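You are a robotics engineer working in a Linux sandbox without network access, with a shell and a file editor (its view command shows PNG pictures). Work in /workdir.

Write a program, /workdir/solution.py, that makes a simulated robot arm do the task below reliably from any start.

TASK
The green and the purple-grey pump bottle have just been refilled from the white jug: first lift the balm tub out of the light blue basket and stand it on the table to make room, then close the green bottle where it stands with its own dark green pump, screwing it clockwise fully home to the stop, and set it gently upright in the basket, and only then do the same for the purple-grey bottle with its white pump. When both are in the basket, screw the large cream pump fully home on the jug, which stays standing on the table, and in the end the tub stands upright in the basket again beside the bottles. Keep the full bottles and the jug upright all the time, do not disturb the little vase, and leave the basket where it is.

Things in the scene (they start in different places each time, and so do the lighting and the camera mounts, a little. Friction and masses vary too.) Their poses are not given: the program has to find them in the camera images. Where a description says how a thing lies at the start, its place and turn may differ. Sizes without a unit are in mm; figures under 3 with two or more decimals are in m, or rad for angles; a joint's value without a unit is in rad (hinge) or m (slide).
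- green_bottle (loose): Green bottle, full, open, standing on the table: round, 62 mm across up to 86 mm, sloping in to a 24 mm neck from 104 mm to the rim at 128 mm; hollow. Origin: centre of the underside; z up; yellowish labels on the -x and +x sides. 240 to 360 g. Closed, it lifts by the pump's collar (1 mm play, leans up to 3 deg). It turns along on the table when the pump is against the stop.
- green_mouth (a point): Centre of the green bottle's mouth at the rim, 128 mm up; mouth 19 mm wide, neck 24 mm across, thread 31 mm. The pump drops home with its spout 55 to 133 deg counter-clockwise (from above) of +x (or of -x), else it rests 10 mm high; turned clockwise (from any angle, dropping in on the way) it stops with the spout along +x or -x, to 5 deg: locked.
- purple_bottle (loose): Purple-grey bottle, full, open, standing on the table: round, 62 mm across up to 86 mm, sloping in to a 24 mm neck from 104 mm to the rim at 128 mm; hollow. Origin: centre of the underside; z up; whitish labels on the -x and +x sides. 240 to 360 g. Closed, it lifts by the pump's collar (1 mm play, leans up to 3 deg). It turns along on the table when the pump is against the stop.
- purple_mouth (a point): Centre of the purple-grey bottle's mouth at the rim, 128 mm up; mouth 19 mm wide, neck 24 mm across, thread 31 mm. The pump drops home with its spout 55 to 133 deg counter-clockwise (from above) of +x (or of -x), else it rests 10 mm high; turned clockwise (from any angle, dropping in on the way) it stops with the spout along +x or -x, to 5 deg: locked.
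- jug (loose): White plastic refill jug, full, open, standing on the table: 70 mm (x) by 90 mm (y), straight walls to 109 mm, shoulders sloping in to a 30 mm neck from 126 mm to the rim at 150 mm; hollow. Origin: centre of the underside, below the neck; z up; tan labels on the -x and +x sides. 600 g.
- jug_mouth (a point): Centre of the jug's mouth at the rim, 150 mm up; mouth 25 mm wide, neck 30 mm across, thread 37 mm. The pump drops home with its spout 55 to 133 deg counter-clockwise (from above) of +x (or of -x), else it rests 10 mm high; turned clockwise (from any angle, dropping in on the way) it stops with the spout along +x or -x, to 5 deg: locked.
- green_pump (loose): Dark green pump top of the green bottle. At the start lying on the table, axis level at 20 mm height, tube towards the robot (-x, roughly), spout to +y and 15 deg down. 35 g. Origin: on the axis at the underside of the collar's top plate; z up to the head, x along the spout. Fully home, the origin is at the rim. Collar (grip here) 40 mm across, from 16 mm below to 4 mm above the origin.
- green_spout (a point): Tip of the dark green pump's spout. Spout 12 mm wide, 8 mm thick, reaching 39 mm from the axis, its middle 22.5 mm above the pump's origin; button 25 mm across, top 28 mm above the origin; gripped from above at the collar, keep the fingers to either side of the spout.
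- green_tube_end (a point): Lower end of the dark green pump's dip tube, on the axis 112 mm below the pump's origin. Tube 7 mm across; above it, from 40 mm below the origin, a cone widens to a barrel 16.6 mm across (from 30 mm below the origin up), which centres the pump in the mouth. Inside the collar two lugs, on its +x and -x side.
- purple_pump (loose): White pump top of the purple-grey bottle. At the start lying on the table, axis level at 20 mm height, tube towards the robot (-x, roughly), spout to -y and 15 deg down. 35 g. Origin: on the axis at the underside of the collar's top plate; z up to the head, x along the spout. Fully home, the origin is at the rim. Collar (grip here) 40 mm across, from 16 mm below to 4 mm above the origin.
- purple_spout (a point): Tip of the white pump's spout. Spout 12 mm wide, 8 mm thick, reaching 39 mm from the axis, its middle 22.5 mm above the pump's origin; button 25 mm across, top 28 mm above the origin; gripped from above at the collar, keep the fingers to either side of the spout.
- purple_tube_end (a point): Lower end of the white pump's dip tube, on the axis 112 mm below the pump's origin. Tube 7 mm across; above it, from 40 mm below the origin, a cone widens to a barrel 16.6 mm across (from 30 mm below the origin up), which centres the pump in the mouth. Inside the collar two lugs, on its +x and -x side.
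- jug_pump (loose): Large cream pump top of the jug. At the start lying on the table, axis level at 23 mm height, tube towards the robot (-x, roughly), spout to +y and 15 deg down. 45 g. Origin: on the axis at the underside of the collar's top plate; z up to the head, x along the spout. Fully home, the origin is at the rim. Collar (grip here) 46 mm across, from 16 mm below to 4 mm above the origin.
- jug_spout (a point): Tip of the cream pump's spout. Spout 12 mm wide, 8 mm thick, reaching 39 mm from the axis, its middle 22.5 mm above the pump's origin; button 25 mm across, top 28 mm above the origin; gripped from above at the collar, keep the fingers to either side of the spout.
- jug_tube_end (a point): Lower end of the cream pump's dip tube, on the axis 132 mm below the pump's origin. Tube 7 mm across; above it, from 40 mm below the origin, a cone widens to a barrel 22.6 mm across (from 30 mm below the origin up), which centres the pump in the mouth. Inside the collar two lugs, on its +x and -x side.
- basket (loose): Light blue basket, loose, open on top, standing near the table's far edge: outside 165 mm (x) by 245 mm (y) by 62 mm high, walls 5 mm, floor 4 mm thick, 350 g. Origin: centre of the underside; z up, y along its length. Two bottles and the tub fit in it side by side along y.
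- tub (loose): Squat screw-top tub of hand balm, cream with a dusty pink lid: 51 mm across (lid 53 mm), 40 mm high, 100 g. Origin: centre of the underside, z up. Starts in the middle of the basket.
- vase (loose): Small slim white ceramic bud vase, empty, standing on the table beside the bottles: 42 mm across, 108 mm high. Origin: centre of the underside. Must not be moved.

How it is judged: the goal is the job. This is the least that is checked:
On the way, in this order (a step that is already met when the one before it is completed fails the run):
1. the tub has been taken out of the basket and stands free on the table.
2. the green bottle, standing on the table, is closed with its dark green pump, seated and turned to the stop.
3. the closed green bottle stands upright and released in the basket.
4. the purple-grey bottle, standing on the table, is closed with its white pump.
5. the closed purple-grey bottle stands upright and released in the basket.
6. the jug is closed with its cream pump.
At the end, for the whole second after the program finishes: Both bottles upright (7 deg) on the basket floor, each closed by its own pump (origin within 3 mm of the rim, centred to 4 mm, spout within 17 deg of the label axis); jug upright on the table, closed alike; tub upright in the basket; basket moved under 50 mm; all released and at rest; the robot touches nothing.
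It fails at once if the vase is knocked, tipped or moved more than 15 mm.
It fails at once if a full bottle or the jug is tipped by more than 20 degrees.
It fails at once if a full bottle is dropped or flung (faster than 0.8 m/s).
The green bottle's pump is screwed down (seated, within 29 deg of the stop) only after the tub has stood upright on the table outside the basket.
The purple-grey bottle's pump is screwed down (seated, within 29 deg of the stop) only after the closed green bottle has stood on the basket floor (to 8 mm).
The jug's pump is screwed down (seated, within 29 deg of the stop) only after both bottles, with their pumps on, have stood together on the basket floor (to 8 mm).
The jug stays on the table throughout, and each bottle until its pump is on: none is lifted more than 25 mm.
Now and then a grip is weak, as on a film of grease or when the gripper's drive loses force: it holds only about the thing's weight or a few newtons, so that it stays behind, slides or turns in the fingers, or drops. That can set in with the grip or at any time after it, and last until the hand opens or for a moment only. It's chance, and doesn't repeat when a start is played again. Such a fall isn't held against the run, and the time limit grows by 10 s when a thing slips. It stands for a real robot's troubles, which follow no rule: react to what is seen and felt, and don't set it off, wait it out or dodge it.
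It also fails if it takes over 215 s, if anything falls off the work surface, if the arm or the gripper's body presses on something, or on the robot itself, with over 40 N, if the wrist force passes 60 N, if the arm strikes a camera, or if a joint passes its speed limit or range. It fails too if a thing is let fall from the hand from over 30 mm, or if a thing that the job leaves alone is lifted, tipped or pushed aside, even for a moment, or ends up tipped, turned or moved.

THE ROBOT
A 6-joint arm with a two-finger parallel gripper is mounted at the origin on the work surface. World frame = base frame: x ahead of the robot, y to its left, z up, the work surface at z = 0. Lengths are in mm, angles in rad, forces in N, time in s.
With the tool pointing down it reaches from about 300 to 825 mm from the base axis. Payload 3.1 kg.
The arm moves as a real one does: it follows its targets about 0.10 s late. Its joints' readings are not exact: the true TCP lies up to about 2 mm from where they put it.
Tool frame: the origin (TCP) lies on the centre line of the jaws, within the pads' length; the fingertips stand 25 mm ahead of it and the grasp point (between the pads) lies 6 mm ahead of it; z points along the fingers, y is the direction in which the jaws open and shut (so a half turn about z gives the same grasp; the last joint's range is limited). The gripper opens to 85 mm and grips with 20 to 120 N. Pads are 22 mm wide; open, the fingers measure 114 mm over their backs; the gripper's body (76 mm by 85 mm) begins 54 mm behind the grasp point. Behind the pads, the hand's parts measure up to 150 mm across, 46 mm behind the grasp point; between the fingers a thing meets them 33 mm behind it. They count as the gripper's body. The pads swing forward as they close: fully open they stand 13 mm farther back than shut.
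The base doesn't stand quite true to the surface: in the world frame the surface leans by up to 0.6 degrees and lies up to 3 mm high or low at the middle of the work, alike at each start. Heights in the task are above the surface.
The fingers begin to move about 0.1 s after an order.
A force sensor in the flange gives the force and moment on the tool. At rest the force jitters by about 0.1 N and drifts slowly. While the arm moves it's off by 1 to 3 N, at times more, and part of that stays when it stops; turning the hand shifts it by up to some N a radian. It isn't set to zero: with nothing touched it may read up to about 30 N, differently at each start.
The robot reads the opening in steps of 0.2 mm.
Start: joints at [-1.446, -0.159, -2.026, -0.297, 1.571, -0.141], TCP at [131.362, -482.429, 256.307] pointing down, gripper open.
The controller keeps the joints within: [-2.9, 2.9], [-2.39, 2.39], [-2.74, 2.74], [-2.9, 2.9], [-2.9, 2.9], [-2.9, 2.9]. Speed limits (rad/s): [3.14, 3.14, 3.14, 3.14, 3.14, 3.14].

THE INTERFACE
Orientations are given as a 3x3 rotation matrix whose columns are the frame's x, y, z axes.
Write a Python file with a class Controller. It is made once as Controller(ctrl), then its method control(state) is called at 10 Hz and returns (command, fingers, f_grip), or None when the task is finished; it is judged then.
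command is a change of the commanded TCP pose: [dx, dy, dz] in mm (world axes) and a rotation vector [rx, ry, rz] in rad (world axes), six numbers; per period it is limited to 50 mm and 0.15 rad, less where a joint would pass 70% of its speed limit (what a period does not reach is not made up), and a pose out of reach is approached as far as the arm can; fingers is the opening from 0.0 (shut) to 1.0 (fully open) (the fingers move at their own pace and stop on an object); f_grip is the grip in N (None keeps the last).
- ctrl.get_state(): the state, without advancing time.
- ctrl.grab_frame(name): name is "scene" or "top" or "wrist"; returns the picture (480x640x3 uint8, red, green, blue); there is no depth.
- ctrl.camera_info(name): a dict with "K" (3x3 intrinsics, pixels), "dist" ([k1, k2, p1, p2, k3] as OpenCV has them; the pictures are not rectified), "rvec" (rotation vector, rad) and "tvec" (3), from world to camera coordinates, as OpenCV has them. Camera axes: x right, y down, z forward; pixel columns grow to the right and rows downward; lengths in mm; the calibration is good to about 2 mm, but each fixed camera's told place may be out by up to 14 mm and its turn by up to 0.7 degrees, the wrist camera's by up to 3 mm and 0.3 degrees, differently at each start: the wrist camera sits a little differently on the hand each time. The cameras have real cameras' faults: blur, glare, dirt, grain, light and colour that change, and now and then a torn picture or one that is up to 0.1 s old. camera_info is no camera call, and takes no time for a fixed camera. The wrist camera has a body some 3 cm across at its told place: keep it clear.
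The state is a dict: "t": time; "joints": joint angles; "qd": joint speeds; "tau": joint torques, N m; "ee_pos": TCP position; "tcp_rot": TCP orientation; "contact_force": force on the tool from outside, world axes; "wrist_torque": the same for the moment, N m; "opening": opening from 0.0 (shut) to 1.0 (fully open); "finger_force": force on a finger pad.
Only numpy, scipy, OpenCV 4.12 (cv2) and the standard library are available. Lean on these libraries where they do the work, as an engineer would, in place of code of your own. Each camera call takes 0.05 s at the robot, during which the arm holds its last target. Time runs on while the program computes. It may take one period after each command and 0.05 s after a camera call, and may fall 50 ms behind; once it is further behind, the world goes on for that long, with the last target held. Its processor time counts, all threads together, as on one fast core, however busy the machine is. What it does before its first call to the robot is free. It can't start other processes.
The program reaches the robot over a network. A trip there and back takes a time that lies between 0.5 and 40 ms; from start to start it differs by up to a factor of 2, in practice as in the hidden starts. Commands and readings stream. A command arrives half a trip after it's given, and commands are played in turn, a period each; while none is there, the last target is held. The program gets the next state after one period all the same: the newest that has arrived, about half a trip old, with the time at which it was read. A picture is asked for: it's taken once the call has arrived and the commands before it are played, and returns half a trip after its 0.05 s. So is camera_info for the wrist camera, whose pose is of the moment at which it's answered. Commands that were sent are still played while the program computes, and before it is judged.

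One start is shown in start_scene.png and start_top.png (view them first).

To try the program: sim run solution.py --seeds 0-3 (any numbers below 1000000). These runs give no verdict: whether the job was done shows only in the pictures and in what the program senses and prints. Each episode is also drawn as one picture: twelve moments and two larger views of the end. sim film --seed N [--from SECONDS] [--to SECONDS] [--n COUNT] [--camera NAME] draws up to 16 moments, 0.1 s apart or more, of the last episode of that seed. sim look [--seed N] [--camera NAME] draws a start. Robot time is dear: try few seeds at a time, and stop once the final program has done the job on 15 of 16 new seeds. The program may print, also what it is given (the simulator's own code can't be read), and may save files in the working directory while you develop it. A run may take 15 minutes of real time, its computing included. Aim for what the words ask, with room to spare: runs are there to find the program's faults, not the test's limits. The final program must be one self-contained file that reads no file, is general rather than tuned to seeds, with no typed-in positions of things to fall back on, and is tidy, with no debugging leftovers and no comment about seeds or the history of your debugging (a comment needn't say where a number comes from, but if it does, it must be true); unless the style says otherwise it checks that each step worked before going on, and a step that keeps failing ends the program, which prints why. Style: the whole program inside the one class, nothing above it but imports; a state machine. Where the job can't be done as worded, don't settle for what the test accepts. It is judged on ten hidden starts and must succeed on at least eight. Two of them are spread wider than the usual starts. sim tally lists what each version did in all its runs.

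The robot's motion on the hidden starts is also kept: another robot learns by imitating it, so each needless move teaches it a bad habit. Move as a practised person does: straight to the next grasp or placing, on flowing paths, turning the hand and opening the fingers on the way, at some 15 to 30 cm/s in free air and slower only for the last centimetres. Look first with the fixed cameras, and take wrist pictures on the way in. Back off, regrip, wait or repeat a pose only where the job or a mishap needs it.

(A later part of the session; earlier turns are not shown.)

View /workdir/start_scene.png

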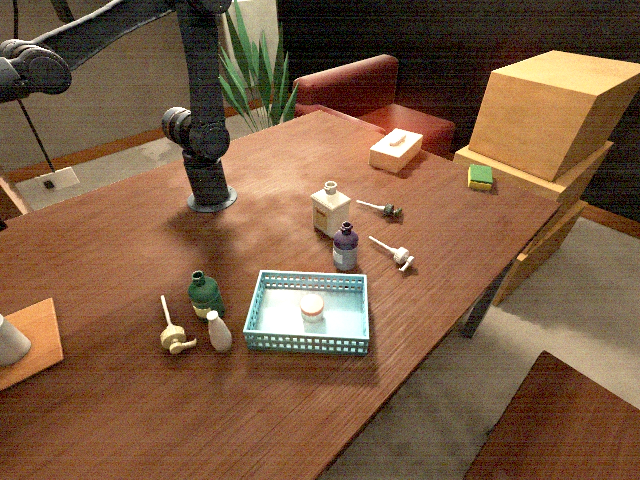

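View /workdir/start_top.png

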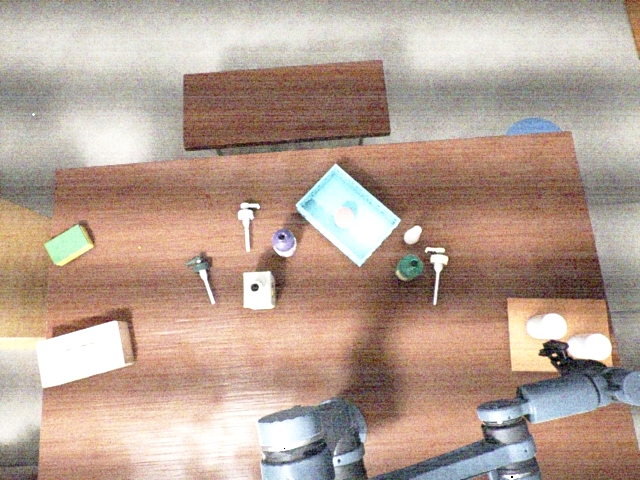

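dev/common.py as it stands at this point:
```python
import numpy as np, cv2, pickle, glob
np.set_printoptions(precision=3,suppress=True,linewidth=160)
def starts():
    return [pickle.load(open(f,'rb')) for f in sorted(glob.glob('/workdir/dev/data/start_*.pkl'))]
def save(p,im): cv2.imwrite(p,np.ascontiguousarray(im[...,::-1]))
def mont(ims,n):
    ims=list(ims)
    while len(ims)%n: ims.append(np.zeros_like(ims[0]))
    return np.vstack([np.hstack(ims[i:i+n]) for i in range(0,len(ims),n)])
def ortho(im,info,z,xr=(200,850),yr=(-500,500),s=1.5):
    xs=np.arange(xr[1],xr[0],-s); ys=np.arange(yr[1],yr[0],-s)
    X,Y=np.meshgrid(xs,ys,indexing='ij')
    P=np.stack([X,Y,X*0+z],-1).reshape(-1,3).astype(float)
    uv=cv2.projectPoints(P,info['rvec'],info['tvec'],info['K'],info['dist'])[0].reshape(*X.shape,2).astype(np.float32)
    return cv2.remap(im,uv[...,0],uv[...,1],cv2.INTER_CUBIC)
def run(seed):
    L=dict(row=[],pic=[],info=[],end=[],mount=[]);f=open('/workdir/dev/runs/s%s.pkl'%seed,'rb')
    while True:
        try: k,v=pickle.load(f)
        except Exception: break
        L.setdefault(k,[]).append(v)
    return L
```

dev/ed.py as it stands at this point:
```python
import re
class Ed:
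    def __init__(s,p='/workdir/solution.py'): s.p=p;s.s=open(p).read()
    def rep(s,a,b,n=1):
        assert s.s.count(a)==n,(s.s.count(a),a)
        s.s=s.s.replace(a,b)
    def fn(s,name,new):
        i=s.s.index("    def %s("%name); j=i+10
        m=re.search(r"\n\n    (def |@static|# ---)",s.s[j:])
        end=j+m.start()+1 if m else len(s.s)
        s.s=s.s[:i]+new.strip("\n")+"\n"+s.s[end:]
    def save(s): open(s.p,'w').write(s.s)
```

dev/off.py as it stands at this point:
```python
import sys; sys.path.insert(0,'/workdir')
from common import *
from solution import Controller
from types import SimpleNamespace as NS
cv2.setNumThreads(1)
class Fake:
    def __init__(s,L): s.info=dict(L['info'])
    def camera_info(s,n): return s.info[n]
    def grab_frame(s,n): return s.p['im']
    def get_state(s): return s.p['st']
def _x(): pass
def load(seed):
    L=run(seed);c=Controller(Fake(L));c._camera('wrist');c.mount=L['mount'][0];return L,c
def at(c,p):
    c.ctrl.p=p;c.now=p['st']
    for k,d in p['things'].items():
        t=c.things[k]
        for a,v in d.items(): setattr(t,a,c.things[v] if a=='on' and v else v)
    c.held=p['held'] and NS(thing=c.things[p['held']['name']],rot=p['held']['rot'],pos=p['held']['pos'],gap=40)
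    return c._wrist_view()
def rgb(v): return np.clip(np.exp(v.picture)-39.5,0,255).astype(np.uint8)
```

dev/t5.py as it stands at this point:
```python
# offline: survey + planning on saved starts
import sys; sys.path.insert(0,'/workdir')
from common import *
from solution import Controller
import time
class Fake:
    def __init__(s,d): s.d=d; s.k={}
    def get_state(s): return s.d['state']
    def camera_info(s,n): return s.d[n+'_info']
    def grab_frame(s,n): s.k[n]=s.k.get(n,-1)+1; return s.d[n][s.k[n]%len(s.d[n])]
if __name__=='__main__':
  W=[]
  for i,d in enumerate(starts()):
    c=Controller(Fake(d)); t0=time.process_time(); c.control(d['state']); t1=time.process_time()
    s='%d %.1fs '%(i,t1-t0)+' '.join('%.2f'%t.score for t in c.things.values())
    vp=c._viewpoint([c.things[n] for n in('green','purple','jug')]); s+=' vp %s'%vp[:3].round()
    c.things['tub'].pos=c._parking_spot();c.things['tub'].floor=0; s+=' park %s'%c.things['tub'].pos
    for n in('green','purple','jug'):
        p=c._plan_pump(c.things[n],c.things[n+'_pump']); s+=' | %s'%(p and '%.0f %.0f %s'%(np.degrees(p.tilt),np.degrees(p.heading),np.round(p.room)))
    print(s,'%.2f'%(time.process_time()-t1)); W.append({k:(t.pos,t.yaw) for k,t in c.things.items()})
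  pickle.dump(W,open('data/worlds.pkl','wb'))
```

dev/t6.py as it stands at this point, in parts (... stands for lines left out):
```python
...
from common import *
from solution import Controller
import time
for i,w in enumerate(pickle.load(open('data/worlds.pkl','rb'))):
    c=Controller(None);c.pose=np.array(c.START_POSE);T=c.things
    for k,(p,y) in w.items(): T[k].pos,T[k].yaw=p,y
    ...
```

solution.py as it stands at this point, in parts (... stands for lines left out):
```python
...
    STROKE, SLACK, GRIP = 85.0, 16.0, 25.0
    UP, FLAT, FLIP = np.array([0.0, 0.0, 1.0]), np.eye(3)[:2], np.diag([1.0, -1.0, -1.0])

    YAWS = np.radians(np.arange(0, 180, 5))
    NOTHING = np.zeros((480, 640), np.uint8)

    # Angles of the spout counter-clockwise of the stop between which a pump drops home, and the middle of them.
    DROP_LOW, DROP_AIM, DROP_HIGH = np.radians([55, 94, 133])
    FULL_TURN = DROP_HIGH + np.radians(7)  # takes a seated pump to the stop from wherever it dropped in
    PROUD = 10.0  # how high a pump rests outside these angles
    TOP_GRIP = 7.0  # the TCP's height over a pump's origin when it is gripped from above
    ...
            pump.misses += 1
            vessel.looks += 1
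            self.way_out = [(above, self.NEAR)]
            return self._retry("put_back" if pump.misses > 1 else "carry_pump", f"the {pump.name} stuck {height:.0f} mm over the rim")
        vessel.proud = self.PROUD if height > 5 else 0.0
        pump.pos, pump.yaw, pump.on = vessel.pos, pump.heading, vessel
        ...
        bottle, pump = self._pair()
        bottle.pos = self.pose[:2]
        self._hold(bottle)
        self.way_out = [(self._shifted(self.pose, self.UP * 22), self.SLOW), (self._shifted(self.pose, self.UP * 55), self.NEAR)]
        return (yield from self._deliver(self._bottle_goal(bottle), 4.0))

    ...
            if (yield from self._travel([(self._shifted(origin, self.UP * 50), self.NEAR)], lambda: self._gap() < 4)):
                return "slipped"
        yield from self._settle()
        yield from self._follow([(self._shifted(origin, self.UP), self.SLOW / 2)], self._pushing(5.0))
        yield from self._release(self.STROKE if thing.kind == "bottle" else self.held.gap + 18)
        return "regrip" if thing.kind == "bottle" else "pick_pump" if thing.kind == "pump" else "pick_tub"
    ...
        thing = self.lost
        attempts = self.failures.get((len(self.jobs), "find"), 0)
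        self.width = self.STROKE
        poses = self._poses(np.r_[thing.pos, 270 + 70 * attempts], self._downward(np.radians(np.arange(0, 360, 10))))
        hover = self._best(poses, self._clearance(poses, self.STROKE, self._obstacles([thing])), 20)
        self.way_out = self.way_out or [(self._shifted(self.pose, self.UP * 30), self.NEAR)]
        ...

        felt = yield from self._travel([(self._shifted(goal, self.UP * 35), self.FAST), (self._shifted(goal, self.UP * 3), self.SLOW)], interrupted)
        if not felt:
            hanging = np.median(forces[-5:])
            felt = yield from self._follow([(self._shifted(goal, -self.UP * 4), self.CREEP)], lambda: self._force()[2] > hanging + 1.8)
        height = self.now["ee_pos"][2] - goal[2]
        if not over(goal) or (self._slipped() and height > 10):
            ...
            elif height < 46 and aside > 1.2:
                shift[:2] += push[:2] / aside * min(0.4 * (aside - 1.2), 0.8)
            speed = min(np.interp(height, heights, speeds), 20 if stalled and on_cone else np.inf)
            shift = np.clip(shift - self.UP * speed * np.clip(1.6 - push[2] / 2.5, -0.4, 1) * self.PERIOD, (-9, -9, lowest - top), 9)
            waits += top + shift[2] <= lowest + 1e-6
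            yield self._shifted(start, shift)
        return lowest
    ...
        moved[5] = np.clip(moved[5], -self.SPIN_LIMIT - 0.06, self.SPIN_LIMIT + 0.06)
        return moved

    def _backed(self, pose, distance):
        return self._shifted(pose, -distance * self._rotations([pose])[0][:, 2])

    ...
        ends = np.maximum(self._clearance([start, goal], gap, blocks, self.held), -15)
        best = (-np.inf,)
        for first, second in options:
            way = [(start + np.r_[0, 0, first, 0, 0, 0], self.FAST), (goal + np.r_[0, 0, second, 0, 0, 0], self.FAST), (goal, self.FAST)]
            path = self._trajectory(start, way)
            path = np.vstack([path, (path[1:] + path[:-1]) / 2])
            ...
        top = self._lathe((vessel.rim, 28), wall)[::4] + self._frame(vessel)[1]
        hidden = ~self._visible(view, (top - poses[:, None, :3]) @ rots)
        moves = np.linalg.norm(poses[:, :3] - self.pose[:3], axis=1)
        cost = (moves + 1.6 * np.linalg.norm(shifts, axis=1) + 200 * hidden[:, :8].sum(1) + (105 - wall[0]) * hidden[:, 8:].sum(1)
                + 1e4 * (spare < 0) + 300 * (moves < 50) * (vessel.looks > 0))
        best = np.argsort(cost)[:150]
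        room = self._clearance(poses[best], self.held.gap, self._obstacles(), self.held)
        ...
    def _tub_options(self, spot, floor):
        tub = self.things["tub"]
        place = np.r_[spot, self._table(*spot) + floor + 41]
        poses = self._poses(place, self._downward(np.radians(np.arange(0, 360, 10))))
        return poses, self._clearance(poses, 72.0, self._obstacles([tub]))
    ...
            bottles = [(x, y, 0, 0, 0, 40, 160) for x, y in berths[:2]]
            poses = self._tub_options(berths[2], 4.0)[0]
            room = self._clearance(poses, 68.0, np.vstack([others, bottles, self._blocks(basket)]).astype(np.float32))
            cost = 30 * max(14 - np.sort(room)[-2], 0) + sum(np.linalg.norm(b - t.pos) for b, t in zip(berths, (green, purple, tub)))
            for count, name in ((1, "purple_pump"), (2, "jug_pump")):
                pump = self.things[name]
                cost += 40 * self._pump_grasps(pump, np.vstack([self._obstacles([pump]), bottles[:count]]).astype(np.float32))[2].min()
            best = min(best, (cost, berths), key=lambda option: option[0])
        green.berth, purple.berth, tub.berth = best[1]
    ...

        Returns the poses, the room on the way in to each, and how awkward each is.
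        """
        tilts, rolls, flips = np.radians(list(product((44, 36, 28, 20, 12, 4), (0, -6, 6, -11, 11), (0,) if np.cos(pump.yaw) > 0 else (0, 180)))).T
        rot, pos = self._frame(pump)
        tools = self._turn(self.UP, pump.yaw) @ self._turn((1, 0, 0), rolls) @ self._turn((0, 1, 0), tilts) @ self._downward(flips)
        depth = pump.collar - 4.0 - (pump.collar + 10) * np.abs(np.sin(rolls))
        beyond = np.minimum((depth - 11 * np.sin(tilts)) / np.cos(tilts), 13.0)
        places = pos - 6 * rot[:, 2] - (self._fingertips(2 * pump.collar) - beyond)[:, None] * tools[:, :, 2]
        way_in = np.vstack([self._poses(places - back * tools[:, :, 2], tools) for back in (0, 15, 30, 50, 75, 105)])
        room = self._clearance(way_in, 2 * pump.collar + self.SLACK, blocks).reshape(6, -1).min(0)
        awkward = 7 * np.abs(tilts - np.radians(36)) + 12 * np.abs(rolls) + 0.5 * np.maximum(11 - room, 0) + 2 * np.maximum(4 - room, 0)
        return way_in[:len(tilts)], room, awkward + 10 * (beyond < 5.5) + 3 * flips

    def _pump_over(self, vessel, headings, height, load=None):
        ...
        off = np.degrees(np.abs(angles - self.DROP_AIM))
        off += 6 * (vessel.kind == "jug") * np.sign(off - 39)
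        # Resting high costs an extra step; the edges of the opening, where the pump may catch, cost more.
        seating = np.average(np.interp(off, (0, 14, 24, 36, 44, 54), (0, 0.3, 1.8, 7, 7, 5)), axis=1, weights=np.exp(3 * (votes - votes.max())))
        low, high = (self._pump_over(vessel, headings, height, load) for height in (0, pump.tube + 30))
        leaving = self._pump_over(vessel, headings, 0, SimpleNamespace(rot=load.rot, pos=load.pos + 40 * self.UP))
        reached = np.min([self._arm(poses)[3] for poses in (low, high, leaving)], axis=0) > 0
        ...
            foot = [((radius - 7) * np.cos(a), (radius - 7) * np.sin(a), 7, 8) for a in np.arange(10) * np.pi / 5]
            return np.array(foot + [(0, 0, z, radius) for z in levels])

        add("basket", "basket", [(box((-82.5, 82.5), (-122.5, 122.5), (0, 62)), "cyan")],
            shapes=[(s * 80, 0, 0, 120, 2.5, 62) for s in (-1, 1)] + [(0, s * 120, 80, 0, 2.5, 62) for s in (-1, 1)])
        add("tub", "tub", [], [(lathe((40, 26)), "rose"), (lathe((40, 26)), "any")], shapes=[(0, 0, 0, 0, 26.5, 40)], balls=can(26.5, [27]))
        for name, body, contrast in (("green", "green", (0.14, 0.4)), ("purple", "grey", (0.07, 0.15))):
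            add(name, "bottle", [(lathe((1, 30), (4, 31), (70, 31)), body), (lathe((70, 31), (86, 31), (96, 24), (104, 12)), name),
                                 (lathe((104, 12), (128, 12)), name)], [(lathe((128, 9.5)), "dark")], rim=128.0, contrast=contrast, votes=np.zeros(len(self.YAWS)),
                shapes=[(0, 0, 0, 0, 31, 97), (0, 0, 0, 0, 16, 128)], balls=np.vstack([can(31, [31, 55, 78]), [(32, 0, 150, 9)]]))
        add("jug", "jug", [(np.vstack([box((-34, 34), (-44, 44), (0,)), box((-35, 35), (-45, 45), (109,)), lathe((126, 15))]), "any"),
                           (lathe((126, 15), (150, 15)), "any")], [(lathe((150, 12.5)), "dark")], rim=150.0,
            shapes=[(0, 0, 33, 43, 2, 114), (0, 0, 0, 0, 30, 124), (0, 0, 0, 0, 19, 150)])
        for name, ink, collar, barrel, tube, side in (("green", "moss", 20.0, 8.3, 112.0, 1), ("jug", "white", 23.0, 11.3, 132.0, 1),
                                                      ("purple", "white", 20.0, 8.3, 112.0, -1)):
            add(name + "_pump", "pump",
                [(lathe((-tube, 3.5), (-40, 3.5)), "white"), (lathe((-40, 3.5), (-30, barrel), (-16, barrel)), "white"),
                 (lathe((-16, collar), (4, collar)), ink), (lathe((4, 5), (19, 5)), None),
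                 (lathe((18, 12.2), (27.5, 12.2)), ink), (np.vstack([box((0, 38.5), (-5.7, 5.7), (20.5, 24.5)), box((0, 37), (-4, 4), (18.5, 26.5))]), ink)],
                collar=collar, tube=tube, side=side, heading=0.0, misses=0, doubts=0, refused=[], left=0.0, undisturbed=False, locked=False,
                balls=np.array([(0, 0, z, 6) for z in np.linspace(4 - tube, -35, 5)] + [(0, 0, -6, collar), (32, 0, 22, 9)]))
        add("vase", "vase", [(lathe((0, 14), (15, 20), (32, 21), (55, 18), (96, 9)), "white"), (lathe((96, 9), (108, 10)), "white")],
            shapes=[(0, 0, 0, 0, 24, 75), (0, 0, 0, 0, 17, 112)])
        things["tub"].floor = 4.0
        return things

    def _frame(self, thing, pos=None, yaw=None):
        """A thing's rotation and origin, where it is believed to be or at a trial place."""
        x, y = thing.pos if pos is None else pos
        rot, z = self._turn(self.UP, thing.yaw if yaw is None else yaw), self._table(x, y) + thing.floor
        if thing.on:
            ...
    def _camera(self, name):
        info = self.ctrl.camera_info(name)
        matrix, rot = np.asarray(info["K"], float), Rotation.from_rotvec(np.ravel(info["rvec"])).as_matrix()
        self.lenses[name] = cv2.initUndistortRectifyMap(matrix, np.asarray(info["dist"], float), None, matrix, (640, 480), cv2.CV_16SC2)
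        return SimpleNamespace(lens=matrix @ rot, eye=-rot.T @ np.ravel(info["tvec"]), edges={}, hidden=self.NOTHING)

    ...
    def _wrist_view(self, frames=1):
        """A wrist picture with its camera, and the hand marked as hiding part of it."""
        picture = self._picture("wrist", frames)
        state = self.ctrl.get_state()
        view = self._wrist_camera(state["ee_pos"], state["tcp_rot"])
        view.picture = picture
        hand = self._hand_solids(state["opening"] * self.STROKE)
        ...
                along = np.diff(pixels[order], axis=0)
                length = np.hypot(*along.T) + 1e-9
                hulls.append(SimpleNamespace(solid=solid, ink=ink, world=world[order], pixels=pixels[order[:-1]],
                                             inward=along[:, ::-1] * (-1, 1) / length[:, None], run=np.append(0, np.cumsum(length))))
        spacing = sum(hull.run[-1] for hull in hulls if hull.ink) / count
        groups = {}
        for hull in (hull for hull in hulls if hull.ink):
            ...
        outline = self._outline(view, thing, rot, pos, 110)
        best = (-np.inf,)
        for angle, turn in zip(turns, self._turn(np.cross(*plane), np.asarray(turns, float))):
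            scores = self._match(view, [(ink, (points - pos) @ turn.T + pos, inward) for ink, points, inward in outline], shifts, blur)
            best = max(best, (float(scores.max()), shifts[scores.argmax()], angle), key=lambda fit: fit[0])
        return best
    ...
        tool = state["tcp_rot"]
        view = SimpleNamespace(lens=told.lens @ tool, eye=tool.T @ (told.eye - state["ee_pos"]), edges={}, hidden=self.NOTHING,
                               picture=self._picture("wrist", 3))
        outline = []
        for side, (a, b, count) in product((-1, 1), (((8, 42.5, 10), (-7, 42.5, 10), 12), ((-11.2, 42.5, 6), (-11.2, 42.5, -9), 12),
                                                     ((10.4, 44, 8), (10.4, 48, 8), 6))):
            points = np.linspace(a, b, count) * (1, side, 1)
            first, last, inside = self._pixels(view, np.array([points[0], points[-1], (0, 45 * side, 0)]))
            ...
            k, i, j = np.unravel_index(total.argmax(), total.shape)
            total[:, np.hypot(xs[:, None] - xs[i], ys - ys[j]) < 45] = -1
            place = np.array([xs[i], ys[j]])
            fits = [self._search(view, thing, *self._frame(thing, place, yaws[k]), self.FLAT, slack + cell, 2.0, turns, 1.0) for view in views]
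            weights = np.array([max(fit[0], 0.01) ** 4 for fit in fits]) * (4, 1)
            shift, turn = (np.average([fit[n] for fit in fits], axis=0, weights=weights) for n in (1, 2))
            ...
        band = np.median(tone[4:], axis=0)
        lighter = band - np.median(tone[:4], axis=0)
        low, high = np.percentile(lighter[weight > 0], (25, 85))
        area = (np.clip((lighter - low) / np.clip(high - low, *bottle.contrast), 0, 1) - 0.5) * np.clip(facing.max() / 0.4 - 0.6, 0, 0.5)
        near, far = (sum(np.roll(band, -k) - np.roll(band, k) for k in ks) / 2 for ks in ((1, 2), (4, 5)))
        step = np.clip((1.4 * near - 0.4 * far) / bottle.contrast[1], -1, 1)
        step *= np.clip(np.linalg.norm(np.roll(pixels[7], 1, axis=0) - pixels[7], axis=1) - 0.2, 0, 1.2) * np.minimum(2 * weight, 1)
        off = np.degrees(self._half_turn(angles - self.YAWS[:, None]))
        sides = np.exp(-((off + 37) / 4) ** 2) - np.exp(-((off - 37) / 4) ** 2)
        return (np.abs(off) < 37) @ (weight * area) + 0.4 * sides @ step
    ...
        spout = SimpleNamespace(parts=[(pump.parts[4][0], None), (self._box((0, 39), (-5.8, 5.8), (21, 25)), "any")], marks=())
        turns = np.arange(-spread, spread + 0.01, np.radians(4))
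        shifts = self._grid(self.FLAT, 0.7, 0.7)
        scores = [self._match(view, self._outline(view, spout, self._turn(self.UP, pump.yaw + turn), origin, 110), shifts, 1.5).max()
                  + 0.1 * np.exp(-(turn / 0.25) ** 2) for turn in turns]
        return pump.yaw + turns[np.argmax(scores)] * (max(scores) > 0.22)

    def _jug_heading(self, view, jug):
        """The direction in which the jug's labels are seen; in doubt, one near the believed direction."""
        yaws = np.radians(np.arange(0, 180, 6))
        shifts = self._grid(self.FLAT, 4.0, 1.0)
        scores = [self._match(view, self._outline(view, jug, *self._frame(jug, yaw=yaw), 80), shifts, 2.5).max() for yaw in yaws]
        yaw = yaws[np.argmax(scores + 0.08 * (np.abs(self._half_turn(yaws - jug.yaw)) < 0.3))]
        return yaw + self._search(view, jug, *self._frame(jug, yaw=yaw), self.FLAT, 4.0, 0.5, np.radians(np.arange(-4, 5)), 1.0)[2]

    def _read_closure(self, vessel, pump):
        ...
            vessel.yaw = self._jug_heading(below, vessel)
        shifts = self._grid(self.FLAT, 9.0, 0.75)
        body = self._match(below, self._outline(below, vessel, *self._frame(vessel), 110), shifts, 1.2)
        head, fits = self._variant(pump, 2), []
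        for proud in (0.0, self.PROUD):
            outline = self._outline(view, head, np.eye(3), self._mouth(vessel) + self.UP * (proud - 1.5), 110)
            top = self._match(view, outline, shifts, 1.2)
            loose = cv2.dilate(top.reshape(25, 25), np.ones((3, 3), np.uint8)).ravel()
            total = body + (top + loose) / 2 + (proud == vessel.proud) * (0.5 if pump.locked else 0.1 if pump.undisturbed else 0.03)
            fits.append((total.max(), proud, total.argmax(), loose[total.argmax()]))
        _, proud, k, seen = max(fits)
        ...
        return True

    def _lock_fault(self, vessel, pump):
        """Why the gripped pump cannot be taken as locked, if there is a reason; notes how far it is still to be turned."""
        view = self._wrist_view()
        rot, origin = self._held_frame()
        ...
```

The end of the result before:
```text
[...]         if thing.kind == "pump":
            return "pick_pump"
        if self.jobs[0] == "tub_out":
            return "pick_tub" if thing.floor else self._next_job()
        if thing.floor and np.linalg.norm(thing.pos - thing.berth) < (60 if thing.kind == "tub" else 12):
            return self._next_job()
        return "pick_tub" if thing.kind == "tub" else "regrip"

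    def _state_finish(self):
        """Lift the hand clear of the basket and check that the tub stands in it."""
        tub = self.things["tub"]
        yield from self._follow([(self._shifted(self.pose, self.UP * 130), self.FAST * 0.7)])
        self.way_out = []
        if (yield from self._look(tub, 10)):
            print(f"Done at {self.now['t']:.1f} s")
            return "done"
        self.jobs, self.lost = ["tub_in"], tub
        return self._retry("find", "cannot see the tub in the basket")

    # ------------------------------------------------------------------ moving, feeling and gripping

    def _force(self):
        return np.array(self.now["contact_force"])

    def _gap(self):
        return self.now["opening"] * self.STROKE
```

```bash
cd /workdir/dev; python3 - <<'E'
from common import *
W=pickle.load(open('data/worlds.pkl','rb'));W=list(W.values()) if isinstance(W,dict) else list(W)
for s in range(100,111):
    p=[p for p in run(s)['pic'] if p['state']=='pick_tub'][0];W.append({k:(v['pos'],v['yaw']) for k,v in p['things'].items()})
for k in W[0]:
    P=np.array([w[k][0] for w in W]);Y=np.degrees([w[k][1] for w in W]);print(k,P.min(0).round(),P.max(0).round(),'r',np.hypot(*P.T).min().round(),np.hypot(*P.T).max().round(),Y.min().round(),Y.max().round())
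E
sed -n 1085,1112p ../solution.py; sed -n 695,712p ../solution.py
```

```text
basket [ 547. -159.] [709. 130.] r 555.0 713.0 -2.0 172.0
tub [ 400. -350.] [676. 205.] r 412.0 702.0 0.0 0.0
green [ 407. -215.] [583. 229.] r 415.0 602.0 0.0 0.0
purple [ 360. -233.] [577. 257.] r 408.0 602.0 0.0 0.0
jug [ 378. -235.] [594. 238.] r 419.0 595.0 -8.0 165.0
green_pump [ 434. -431.] [639. 472.] r 531.0 694.0 -42.0 40.0
jug_pump [ 396. -407.] [621. 455.] r 552.0 705.0 -35.0 38.0
purple_pump [ 421. -427.] [643. 471.] r 501.0 700.0 -40.0 46.0
vase [ 320. -363.] [ 617. -122.] r 360.0 682.0 0.0 0.0
            view.picture = self._picture(name, 3)
        return views

    def _survey(self):
        """Locate all things with the fixed cameras; returns the name of one that was not found."""
        views, things = self._fixed_views(), self.things
        xs, ys = np.arange(300.0, 730, 7), np.arange(-545.0, 546, 7)
        basket = self._candidates(views, things["basket"], np.arange(500.0, 820, 8), np.arange(-240.0, 241, 8), np.radians(np.arange(0, 180, 7.5)), 1, 40)
        green = self._candidates(views, things["green"], xs, ys, [0.0], 1, 40)
        for k, view in enumerate(views):
            view.eye = view.eye + (basket[0].errors[k] + 2 * green[0].errors[k]) / 3
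        found = {"basket": basket, "green": green}
        lid = SimpleNamespace(**{**vars(things["tub"]), "marks": [(things["tub"].marks[0][0], "pink")]})
        found["tub"] = self._candidates(views, lid, *(basket[0].pos[:, None] + np.arange(-92, 93, 4)), [0.0], 1, 12)
        for name in ("purple", "jug", "green_pump", "jug_pump", "purple_pump", "vase"):
            yaws = {"pump": np.arange(-55, 56, 10), "jug": np.arange(0, 180, 15)}.get(things[name].kind, [0])
            found[name] = self._candidates(views, things[name], xs, ys, np.radians(yaws), 3, 21)
        light = [pair for pair in product(found["jug_pump"], found["purple_pump"]) if np.linalg.norm(pair[0].pos - pair[1].pos) > 50]
        found["jug_pump"], found["purple_pump"] = ([one] for one in max(light, key=lambda pair: pair[0].score + pair[1].score))
        taken = []
        for name, candidates in found.items():
            free = [c for c in candidates if name == "tub" or not taken or self._distances(np.r_[c.pos, 0], np.array(taken)) > 12]
            if not free or free[0].score < (0.3 if name == "tub" else 0.6):
                return name
            things[name].pos, things[name].yaw = free[0].pos, free[0].yaw
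            taken += self._blocks(things[name])
        for bottle in (things["green"], things["purple"]):
            shift = self._search(views[1], bottle, *self._frame(bottle), self.FLAT, 24.0, 1.0, [0.0], 1.0)[1]
    def _tub_grasp(self, spot, floor):
        return self._best(*self._tub_options(spot, floor), 14)

    def _parking_spot(self):
        """A free spot for the tub near the basket, out of the hand's way to the pumps."""
        tub, basket = self.things["tub"], self.things["basket"]
        spots = np.array(list(product(np.arange(340, basket.pos[0] + 20, 15), np.arange(-380, 381, 15))))
        whole = (*basket.pos, basket.yaw, 82.5, 122.5, 0, 62)
        room = self._distances(np.c_[spots, np.zeros(len(spots))], np.vstack([self._obstacles(), whole]))
        for pump in (self.things[name + "_pump"] for name in ("green", "purple", "jug")):
            behind = pump.pos + 45 * np.array([np.cos(pump.yaw), np.sin(pump.yaw)])
            room = np.minimum(room, np.linalg.norm(spots - behind, axis=1) - 60)
        cost = (3 * np.linalg.norm(spots - basket.pos, axis=1) / 2 + np.linalg.norm(spots - self.things["green_pump"].pos, axis=1) / 2
                + 40 * np.maximum(72 - room, 0))
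        ranked = spots[np.argsort(cost)[:40]]
        return next((spot for spot in ranked if (self._tub_options(spot, 0.0)[1] > 22).sum() >= 10), ranked[0])

    def _plan_berths(self):
```

```bash
cd /workdir/dev; python3 - <<'E'
from ed import Ed
e=Ed();rep,fn=e.rep,e.fn
rep('''    # Angles of the spout counter-clockwise of the stop between which a pump drops home, and the middle of them.
    DROP_LOW, DROP_AIM, DROP_HIGH = np.radians([55, 94, 133])
    FULL_TURN = DROP_HIGH + np.radians(7)  # takes''','''    # A pump drops home with its spout 55 to 133 deg counter-clockwise of the stop.
    DROP_AIM = np.radians(94)
    FULL_TURN = np.radians(140)  # takes''')
rep("    YAWS = np.radians(np.arange(0, 180, 5))\n    NOTHING = np.zeros((480, 640), np.uint8)\n",
    "    YAWS = np.radians(np.arange(0, 180, 5))  # trial directions of a bottle's labels\n    AROUND = np.radians(np.arange(0, 360, 10))  # trial headings of the hand\n    NOTHING = np.zeros((480, 640), np.uint8)\n")
e.s=e.s.replace("self._downward(np.radians(np.arange(0, 360, 10)))","self._downward(self.AROUND)")
rep('''            return self._retry("put_back" if pump.misses > 1 else "carry_pump", f"the {pump.name} stuck {height:.0f} mm over the rim")''',
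'''            then = "put_back" if pump.misses > 1 else "carry_pump"
            return self._retry(then, f"the {pump.name} stuck {height:.0f} mm over the rim")''')
rep("[(self._shifted(self.pose, self.UP * 22), self.SLOW), (self._shifted(self.pose, self.UP * 55), self.NEAR)]","[(self._raised(self.pose, 22), self.SLOW), (self._raised(self.pose, 55), self.NEAR)]")
import re
e.s=re.sub(r"self\._shifted\(((?:[\w\.]+)|(?:self\._\w+\([^()]*\))), self\.UP \* (\w+)\)",r"self._raised(\1, \2)",e.s)
rep("self._shifted(origin, self.UP)","self._raised(origin, 1)")
rep("self._shifted(goal, -self.UP * 4)","self._raised(goal, -4)")
rep("    def _backed(self",'''    def _raised(self, pose, height):
        return self._shifted(pose, self.UP * height)

    def _backed(self''')
rep('''        felt = yield from self._travel([(self._raised(goal, 35), self.FAST), (self._raised(goal, 3), self.SLOW)], interrupted)''',
'''        legs = [(self._raised(goal, 35), self.FAST), (self._raised(goal, 3), self.SLOW)]
        felt = yield from self._travel(legs, interrupted)''')
rep('''            hanging = np.median(forces[-5:])
''','''            limit = np.median(forces[-5:]) + 1.8
''')
rep("> hanging + 1.8)","> limit)")
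rep('''            shift = np.clip(shift - self.UP * speed * np.clip(1.6 - push[2] / 2.5, -0.4, 1) * self.PERIOD, (-9, -9, lowest - top), 9)
''','''            shift[2] -= speed * np.clip(1.6 - push[2] / 2.5, -0.4, 1) * self.PERIOD
            shift = np.clip(shift, (-9, -9, lowest - top), 9)
''')
rep("way = [(start + np.r_[0, 0, first, 0, 0, 0], self.FAST), (goal + np.r_[0, 0, second, 0, 0, 0], self.FAST), (goal, self.FAST)]",
    "way = [(end + (0, 0, rise, 0, 0, 0), self.FAST) for end, rise in ((start, first), (goal, second), (goal, 0))]")
rep('''        cost = (moves + 1.6 * np.linalg.norm(shifts, axis=1) + 200 * hidden[:, :8].sum(1) + (105 - wall[0]) * hidden[:, 8:].sum(1)
                + 1e4 * (spare < 0) + 300 * (moves < 50) * (vessel.looks > 0))''','''        cost = moves + 1.6 * np.linalg.norm(shifts, axis=1) + 1e4 * (spare < 0) + 300 * (moves < 50) * (vessel.looks > 0)
        cost += 200 * hidden[:, :8].sum(1) + (105 - wall[0]) * hidden[:, 8:].sum(1)''')
rep('''        tub, basket = self.things["tub"], self.things["basket"]
        spots =''','''        basket, first = self.things["basket"], self.things["green_pump"]
        spots =''')
rep('''        cost = (3 * np.linalg.norm(spots - basket.pos, axis=1) / 2 + np.linalg.norm(spots - self.things["green_pump"].pos, axis=1) / 2
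                + 40 * np.maximum(72 - room, 0))
        ranked = spots[np.argsort(cost)[:40]]''','''        way = 1.5 * np.linalg.norm(spots - basket.pos, axis=1) + 0.5 * np.linalg.norm(spots - first.pos, axis=1)
        ranked = spots[np.argsort(way + 40 * np.maximum(72 - room, 0))[:40]]''')
rep('''            cost = 30 * max(14 - np.sort(room)[-2], 0) + sum(np.linalg.norm(b - t.pos) for b, t in zip(berths, (green, purple, tub)))
''','''            cost = np.linalg.norm(berths - [green.pos, purple.pos, tub.pos], axis=1).sum()
            cost += 30 * max(14 - np.sort(room)[-2], 0)
''')
rep('''                cost += 40 * self._pump_grasps(pump, np.vstack([self._obstacles([pump]), bottles[:count]]).astype(np.float32))[2].min()''',
'''                blocks = np.vstack([self._obstacles([pump]), bottles[:count]]).astype(np.float32)
                cost += 40 * self._pump_grasps(pump, blocks)[2].min()''')
rep('''        tilts, rolls, flips = np.radians(list(product((44, 36, 28, 20, 12, 4), (0, -6, 6, -11, 11), (0,) if np.cos(pump.yaw) > 0 else (0, 180)))).T
''','''        flips = (0,) if np.cos(pump.yaw) > 0 else (0, 180)
        tilts, rolls, flips = np.radians(list(product((44, 36, 28, 20, 12, 4), (0, -6, 6, -11, 11), flips))).T
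''')
rep('''        tools = self._turn(self.UP, pump.yaw) @ self._turn((1, 0, 0), rolls) @ self._turn((0, 1, 0), tilts) @ self._downward(flips)
''','''        leaning = self._turn((1, 0, 0), rolls) @ self._turn((0, 1, 0), tilts)
        tools = self._turn(self.UP, pump.yaw) @ leaning @ self._downward(flips)
''')
rep('''        awkward = 7 * np.abs(tilts - np.radians(36)) + 12 * np.abs(rolls) + 0.5 * np.maximum(11 - room, 0) + 2 * np.maximum(4 - room, 0)
        return way_in[:len(tilts)], room, awkward + 10 * (beyond < 5.5) + 3 * flips''','''        awkward = 7 * np.abs(tilts - np.radians(36)) + 12 * np.abs(rolls) + 10 * (beyond < 5.5) + 3 * flips
        return way_in[:len(tilts)], room, awkward + 0.5 * np.maximum(11 - room, 0) + 2 * np.maximum(4 - room, 0)''')
rep('''        seating = np.average(np.interp(off, (0, 14, 24, 36, 44, 54), (0, 0.3, 1.8, 7, 7, 5)), axis=1, weights=np.exp(3 * (votes - votes.max())))
''','''        seating = np.interp(off, (0, 14, 24, 36, 44, 54), (0, 0.3, 1.8, 7, 7, 5))
        seating = np.average(seating, axis=1, weights=np.exp(3 * (votes - votes.max())))
''')
i=e.s.index('        add("basket", "basket"');j=e.s.index('        things["tub"].floor = 4.0')
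e.s=e.s[:i]+'''        add("basket", "basket", [(box((-82.5, 82.5), (-122.5, 122.5), (0, 62)), "cyan")],
            shapes=[(s * 80, 0, 0, 120, 2.5, 62) for s in (-1, 1)] + [(0, s * 120, 80, 0, 2.5, 62) for s in (-1, 1)])
        add("tub", "tub", [], [(lathe((40, 26)), "rose"), (lathe((40, 26)), "any")],
            shapes=[(0, 0, 0, 0, 26.5, 40)], balls=can(26.5, [27]))
        for name, ink, contrast in (("green", "green", (0.14, 0.4)), ("purple", "grey", (0.07, 0.15))):
            parts = [(lathe((1, 30), (4, 31), (70, 31)), ink), (lathe((70, 31), (86, 31), (96, 24), (104, 12)), name),
                     (lathe((104, 12), (128, 12)), name)]
            add(name, "bottle", parts, [(lathe((128, 9.5)), "dark")], rim=128.0, contrast=contrast,
                votes=np.zeros(len(self.YAWS)), shapes=[(0, 0, 0, 0, 31, 97), (0, 0, 0, 0, 16, 128)],
                balls=np.vstack([can(31, [31, 55, 78]), [(32, 0, 150, 9)]]))
        body = np.vstack([box((-34, 34), (-44, 44), (0,)), box((-35, 35), (-45, 45), (109,)), lathe((126, 15))])
        add("jug", "jug", [(body, "any"), (lathe((126, 15), (150, 15)), "any")], [(lathe((150, 12.5)), "dark")], rim=150.0,
            shapes=[(0, 0, 33, 43, 2, 114), (0, 0, 0, 0, 30, 124), (0, 0, 0, 0, 19, 150)])
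        spout = np.vstack([box((0, 38.5), (-5.7, 5.7), (20.5, 24.5)), box((0, 37), (-4, 4), (18.5, 26.5))])
        for name, ink, collar, barrel, tube, side in (("green_pump", "moss", 20.0, 8.3, 112.0, 1),
                                                      ("jug_pump", "white", 23.0, 11.3, 132.0, 1),
                                                      ("purple_pump", "white", 20.0, 8.3, 112.0, -1)):
            parts = [(lathe((-tube, 3.5), (-40, 3.5)), "white"), (lathe((-40, 3.5), (-30, barrel), (-16, barrel)), "white"),
                     (lathe((-16, collar), (4, collar)), ink), (lathe((4, 5), (19, 5)), None),
                     (lathe((18, 12.2), (27.5, 12.2)), ink), (spout, ink)]
            balls = [(0, 0, z, 6) for z in np.linspace(4 - tube, -35, 5)] + [(0, 0, -6, collar), (32, 0, 22, 9)]
            add(name, "pump", parts, balls=np.array(balls), collar=collar, tube=tube, side=side, heading=0.0, left=0.0,
                misses=0, doubts=0, refused=[], undisturbed=False, locked=False)
        parts = [(lathe((0, 14), (15, 20), (32, 21), (55, 18), (96, 9)), "white"), (lathe((96, 9), (108, 10)), "white")]
        add("vase", "vase", parts, shapes=[(0, 0, 0, 0, 24, 75), (0, 0, 0, 0, 17, 112)])
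'''+e.s[j:]
rep('''        self.lenses[name] = cv2.initUndistortRectifyMap(matrix, np.asarray(info["dist"], float), None, matrix, (640, 480), cv2.CV_16SC2)''',
'''        distortion = np.asarray(info["dist"], float)
        self.lenses[name] = cv2.initUndistortRectifyMap(matrix, distortion, None, matrix, (640, 480), cv2.CV_16SC2)''')
rep('''                                             inward=along[:, ::-1] * (-1, 1) / length[:, None], run=np.append(0, np.cumsum(length))))''',
'''                                             inward=along[:, ::-1] * (-1, 1) / length[:, None],
                                             run=np.append(0, np.cumsum(length))))''')
rep('''            scores = self._match(view, [(ink, (points - pos) @ turn.T + pos, inward) for ink, points, inward in outline], shifts, blur)''',
'''            turned = [(ink, (points - pos) @ turn.T + pos, inward) for ink, points, inward in outline]
            scores = self._match(view, turned, shifts, blur)''')
rep('''        outline = []
        for side, (a, b, count) in product((-1, 1), (((8, 42.5, 10), (-7, 42.5, 10), 12), ((-11.2, 42.5, 6), (-11.2, 42.5, -9), 12),
                                                     ((10.4, 44, 8), (10.4, 48, 8), 6))):''','''        pad_edges = (((8, 42.5, 10), (-7, 42.5, 10), 12), ((-11.2, 42.5, 6), (-11.2, 42.5, -9), 12),
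                     ((10.4, 44, 8), (10.4, 48, 8), 6))
        outline = []
        for side, (a, b, count) in product((-1, 1), pad_edges):''')
rep('''            fits = [self._search(view, thing, *self._frame(thing, place, yaws[k]), self.FLAT, slack + cell, 2.0, turns, 1.0) for view in views]''',
'''            rot, pos = self._frame(thing, place, yaws[k])
            fits = [self._search(view, thing, rot, pos, self.FLAT, slack + cell, 2.0, turns, 1.0) for view in views]''')
rep('''        xs, ys = np.arange(300.0, 730, 7), np.arange(-545.0, 546, 7)
        basket = self._candidates(views, things["basket"], np.arange(500.0, 820, 8), np.arange(-240.0, 241, 8), np.radians(np.arange(0, 180, 7.5)), 1, 40)
''','''        xs, ys = np.arange(272.0, 730, 7), np.arange(-545.0, 546, 7)
        far_side = np.arange(476.0, 820, 8), np.arange(-264.0, 265, 8)
        basket = self._candidates(views, things["basket"], *far_side, np.radians(np.arange(0, 180, 7.5)), 1, 40)
''')
rep('"pump": np.arange(-55, 56, 10)','"pump": np.arange(-65, 66, 10)')
rep('''        light = [pair for pair in product(found["jug_pump"], found["purple_pump"]) if np.linalg.norm(pair[0].pos - pair[1].pos) > 50]
        found["jug_pump"], found["purple_pump"] = ([one] for one in max(light, key=lambda pair: pair[0].score + pair[1].score))
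''','''        pale = [(a, b) for a, b in product(found["jug_pump"], found["purple_pump"]) if np.linalg.norm(a.pos - b.pos) > 50]
        found["jug_pump"], found["purple_pump"] = ([one] for one in max(pale, key=lambda pair: pair[0].score + pair[1].score))
''')
rep('''            free = [c for c in candidates if name == "tub" or not taken or self._distances(np.r_[c.pos, 0], np.array(taken)) > 12]
''','''            free = candidates
            if name not in ("basket", "tub"):
                free = [one for one in candidates if self._distances(np.r_[one.pos, 0], np.array(taken)) > 12]
''')
rep('''        area = (np.clip((lighter - low) / np.clip(high - low, *bottle.contrast), 0, 1) - 0.5) * np.clip(facing.max() / 0.4 - 0.6, 0, 0.5)
''','''        area = np.clip((lighter - low) / np.clip(high - low, *bottle.contrast), 0, 1) - 0.5
        area *= np.clip(facing.max() / 0.4 - 0.6, 0, 0.5)
''')
rep('''        step *= np.clip(np.linalg.norm(np.roll(pixels[7], 1, axis=0) - pixels[7], axis=1) - 0.2, 0, 1.2) * np.minimum(2 * weight, 1)
''','''        spacing = np.linalg.norm(np.roll(pixels[7], 1, axis=0) - pixels[7], axis=1)
        step *= np.clip(spacing - 0.2, 0, 1.2) * np.minimum(2 * weight, 1)
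''')
rep('''        scores = [self._match(view, self._outline(view, spout, self._turn(self.UP, pump.yaw + turn), origin, 110), shifts, 1.5).max()
                  + 0.1 * np.exp(-(turn / 0.25) ** 2) for turn in turns]
''','''        outlines = [self._outline(view, spout, rot, origin, 110) for rot in self._turn(self.UP, pump.yaw + turns)]
        scores = [self._match(view, outline, shifts, 1.5).max() for outline in outlines] + 0.1 * np.exp(-(turns / 0.25) ** 2)
''')
rep('''        scores = [self._match(view, self._outline(view, jug, *self._frame(jug, yaw=yaw), 80), shifts, 2.5).max() for yaw in yaws]
''','''        outlines = [self._outline(view, jug, *self._frame(jug, yaw=yaw), 80) for yaw in yaws]
        scores = [self._match(view, outline, shifts, 2.5).max() for outline in outlines]
''')
rep('''        return yaw + self._search(view, jug, *self._frame(jug, yaw=yaw), self.FLAT, 4.0, 0.5, np.radians(np.arange(-4, 5)), 1.0)[2]''',
'''        turns = np.radians(np.arange(-4, 5))
        return yaw + self._search(view, jug, *self._frame(jug, yaw=yaw), self.FLAT, 4.0, 0.5, turns, 1.0)[2]''')
rep('''        head, fits = self._variant(pump, 2), []
''','''        head, fits = self._variant(pump, 2), []
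        trust = 0.5 if pump.locked else 0.1 if pump.undisturbed else 0.03
''')
rep("(proud == vessel.proud) * (0.5 if pump.locked else 0.1 if pump.undisturbed else 0.03)","trust * (proud == vessel.proud)")
rep("        state = self.ctrl.get_state()\n        view = self._wrist_camera","        state = self.now = self.ctrl.get_state()\n        view = self._wrist_camera")
rep("how far it is still to be turned.\"\"\"","how far it is still to be turned.\"\"\"")
e.save()
E
cd ..; awk 'length>128 {print NR": "$0}' solution.py; python3 -m pyflakes solution.py; grep -n "_shifted" solution.py
cd dev; cat > u11.py <<'E'
from off import *
from t5 import Fake as F0
import time
W=pickle.load(open('data/worlds.pkl','rb'));o=[]
for i,d in enumerate(starts()):
    c=Controller(F0(d)); t0=time.process_time(); c.control(d['state']); T=c.things
    o.append('%d:%.0f/%.1fs'%(i,max(np.linalg.norm(T[k].pos-p) for k,(p,y) in W[i].items() if k!='tub'),time.process_time()-t0))
class F(Fake):
    def grab_frame(s,n): return s.pics[n].pop(0)
for s in range(100,111):
    L=run(s);f=F(L);c=Controller(f);c._camera('wrist');c.mount=L['mount'][0]
    f.pics={n:[p['im'] for p in L['pic'] if p['name']==n] for n in('top','scene')};m=c._survey()
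    p=[p for p in L['pic'] if p['state']=='pick_tub'][0];o.append('%d:%s %.0f'%(s,m,max(np.linalg.norm(c.things[k].pos-v['pos']) for k,v in p['things'].items())))
print(o)
E
python3 u11.py
```

```text
302:        yield from self._travel([(self._shifted(hover, -30 * self._rotations([hover])[0][:, 0]), self.FAST)])
478:            yield self._shifted(start, shift)
536:    def _shifted(self, pose, shift):
542:        return self._shifted(pose, self.UP * height)
545:        return self._shifted(pose, -distance * self._rotations([pose])[0][:, 2])
['0:2/11.2s', '1:0/4.7s', '2:1/5.1s', '3:1/4.5s', '4:0/4.4s', '5:2/5.5s', '6:4/4.6s', '7:1/3.9s', '8:1/4.4s', '9:2/3.9s', '10:2/4.2s', '11:1/4.5s', '12:1/3.9s', '13:2/4.9s', '14:0/4.6s', '15:0/4.0s', '16:1/4.8s', '17:4/4.6s', '18:0/4.4s', '19:0/4.0s', '20:0/5.0s', '21:1/4.8s', '22:0/5.0s', '23:2/4.9s', '24:1/4.4s', '25:1/4.7s', '26:2/4.1s', '27:2/4.0s', '28:1/5.4s', '29:0/4.8s', '100:None 0', '101:None 0', '102:None 0', '103:None 0', '104:None 0', '105:None 0', '106:None 0', '107:None 0', '108:None 0', '109:None 0', '110:None 1']
```

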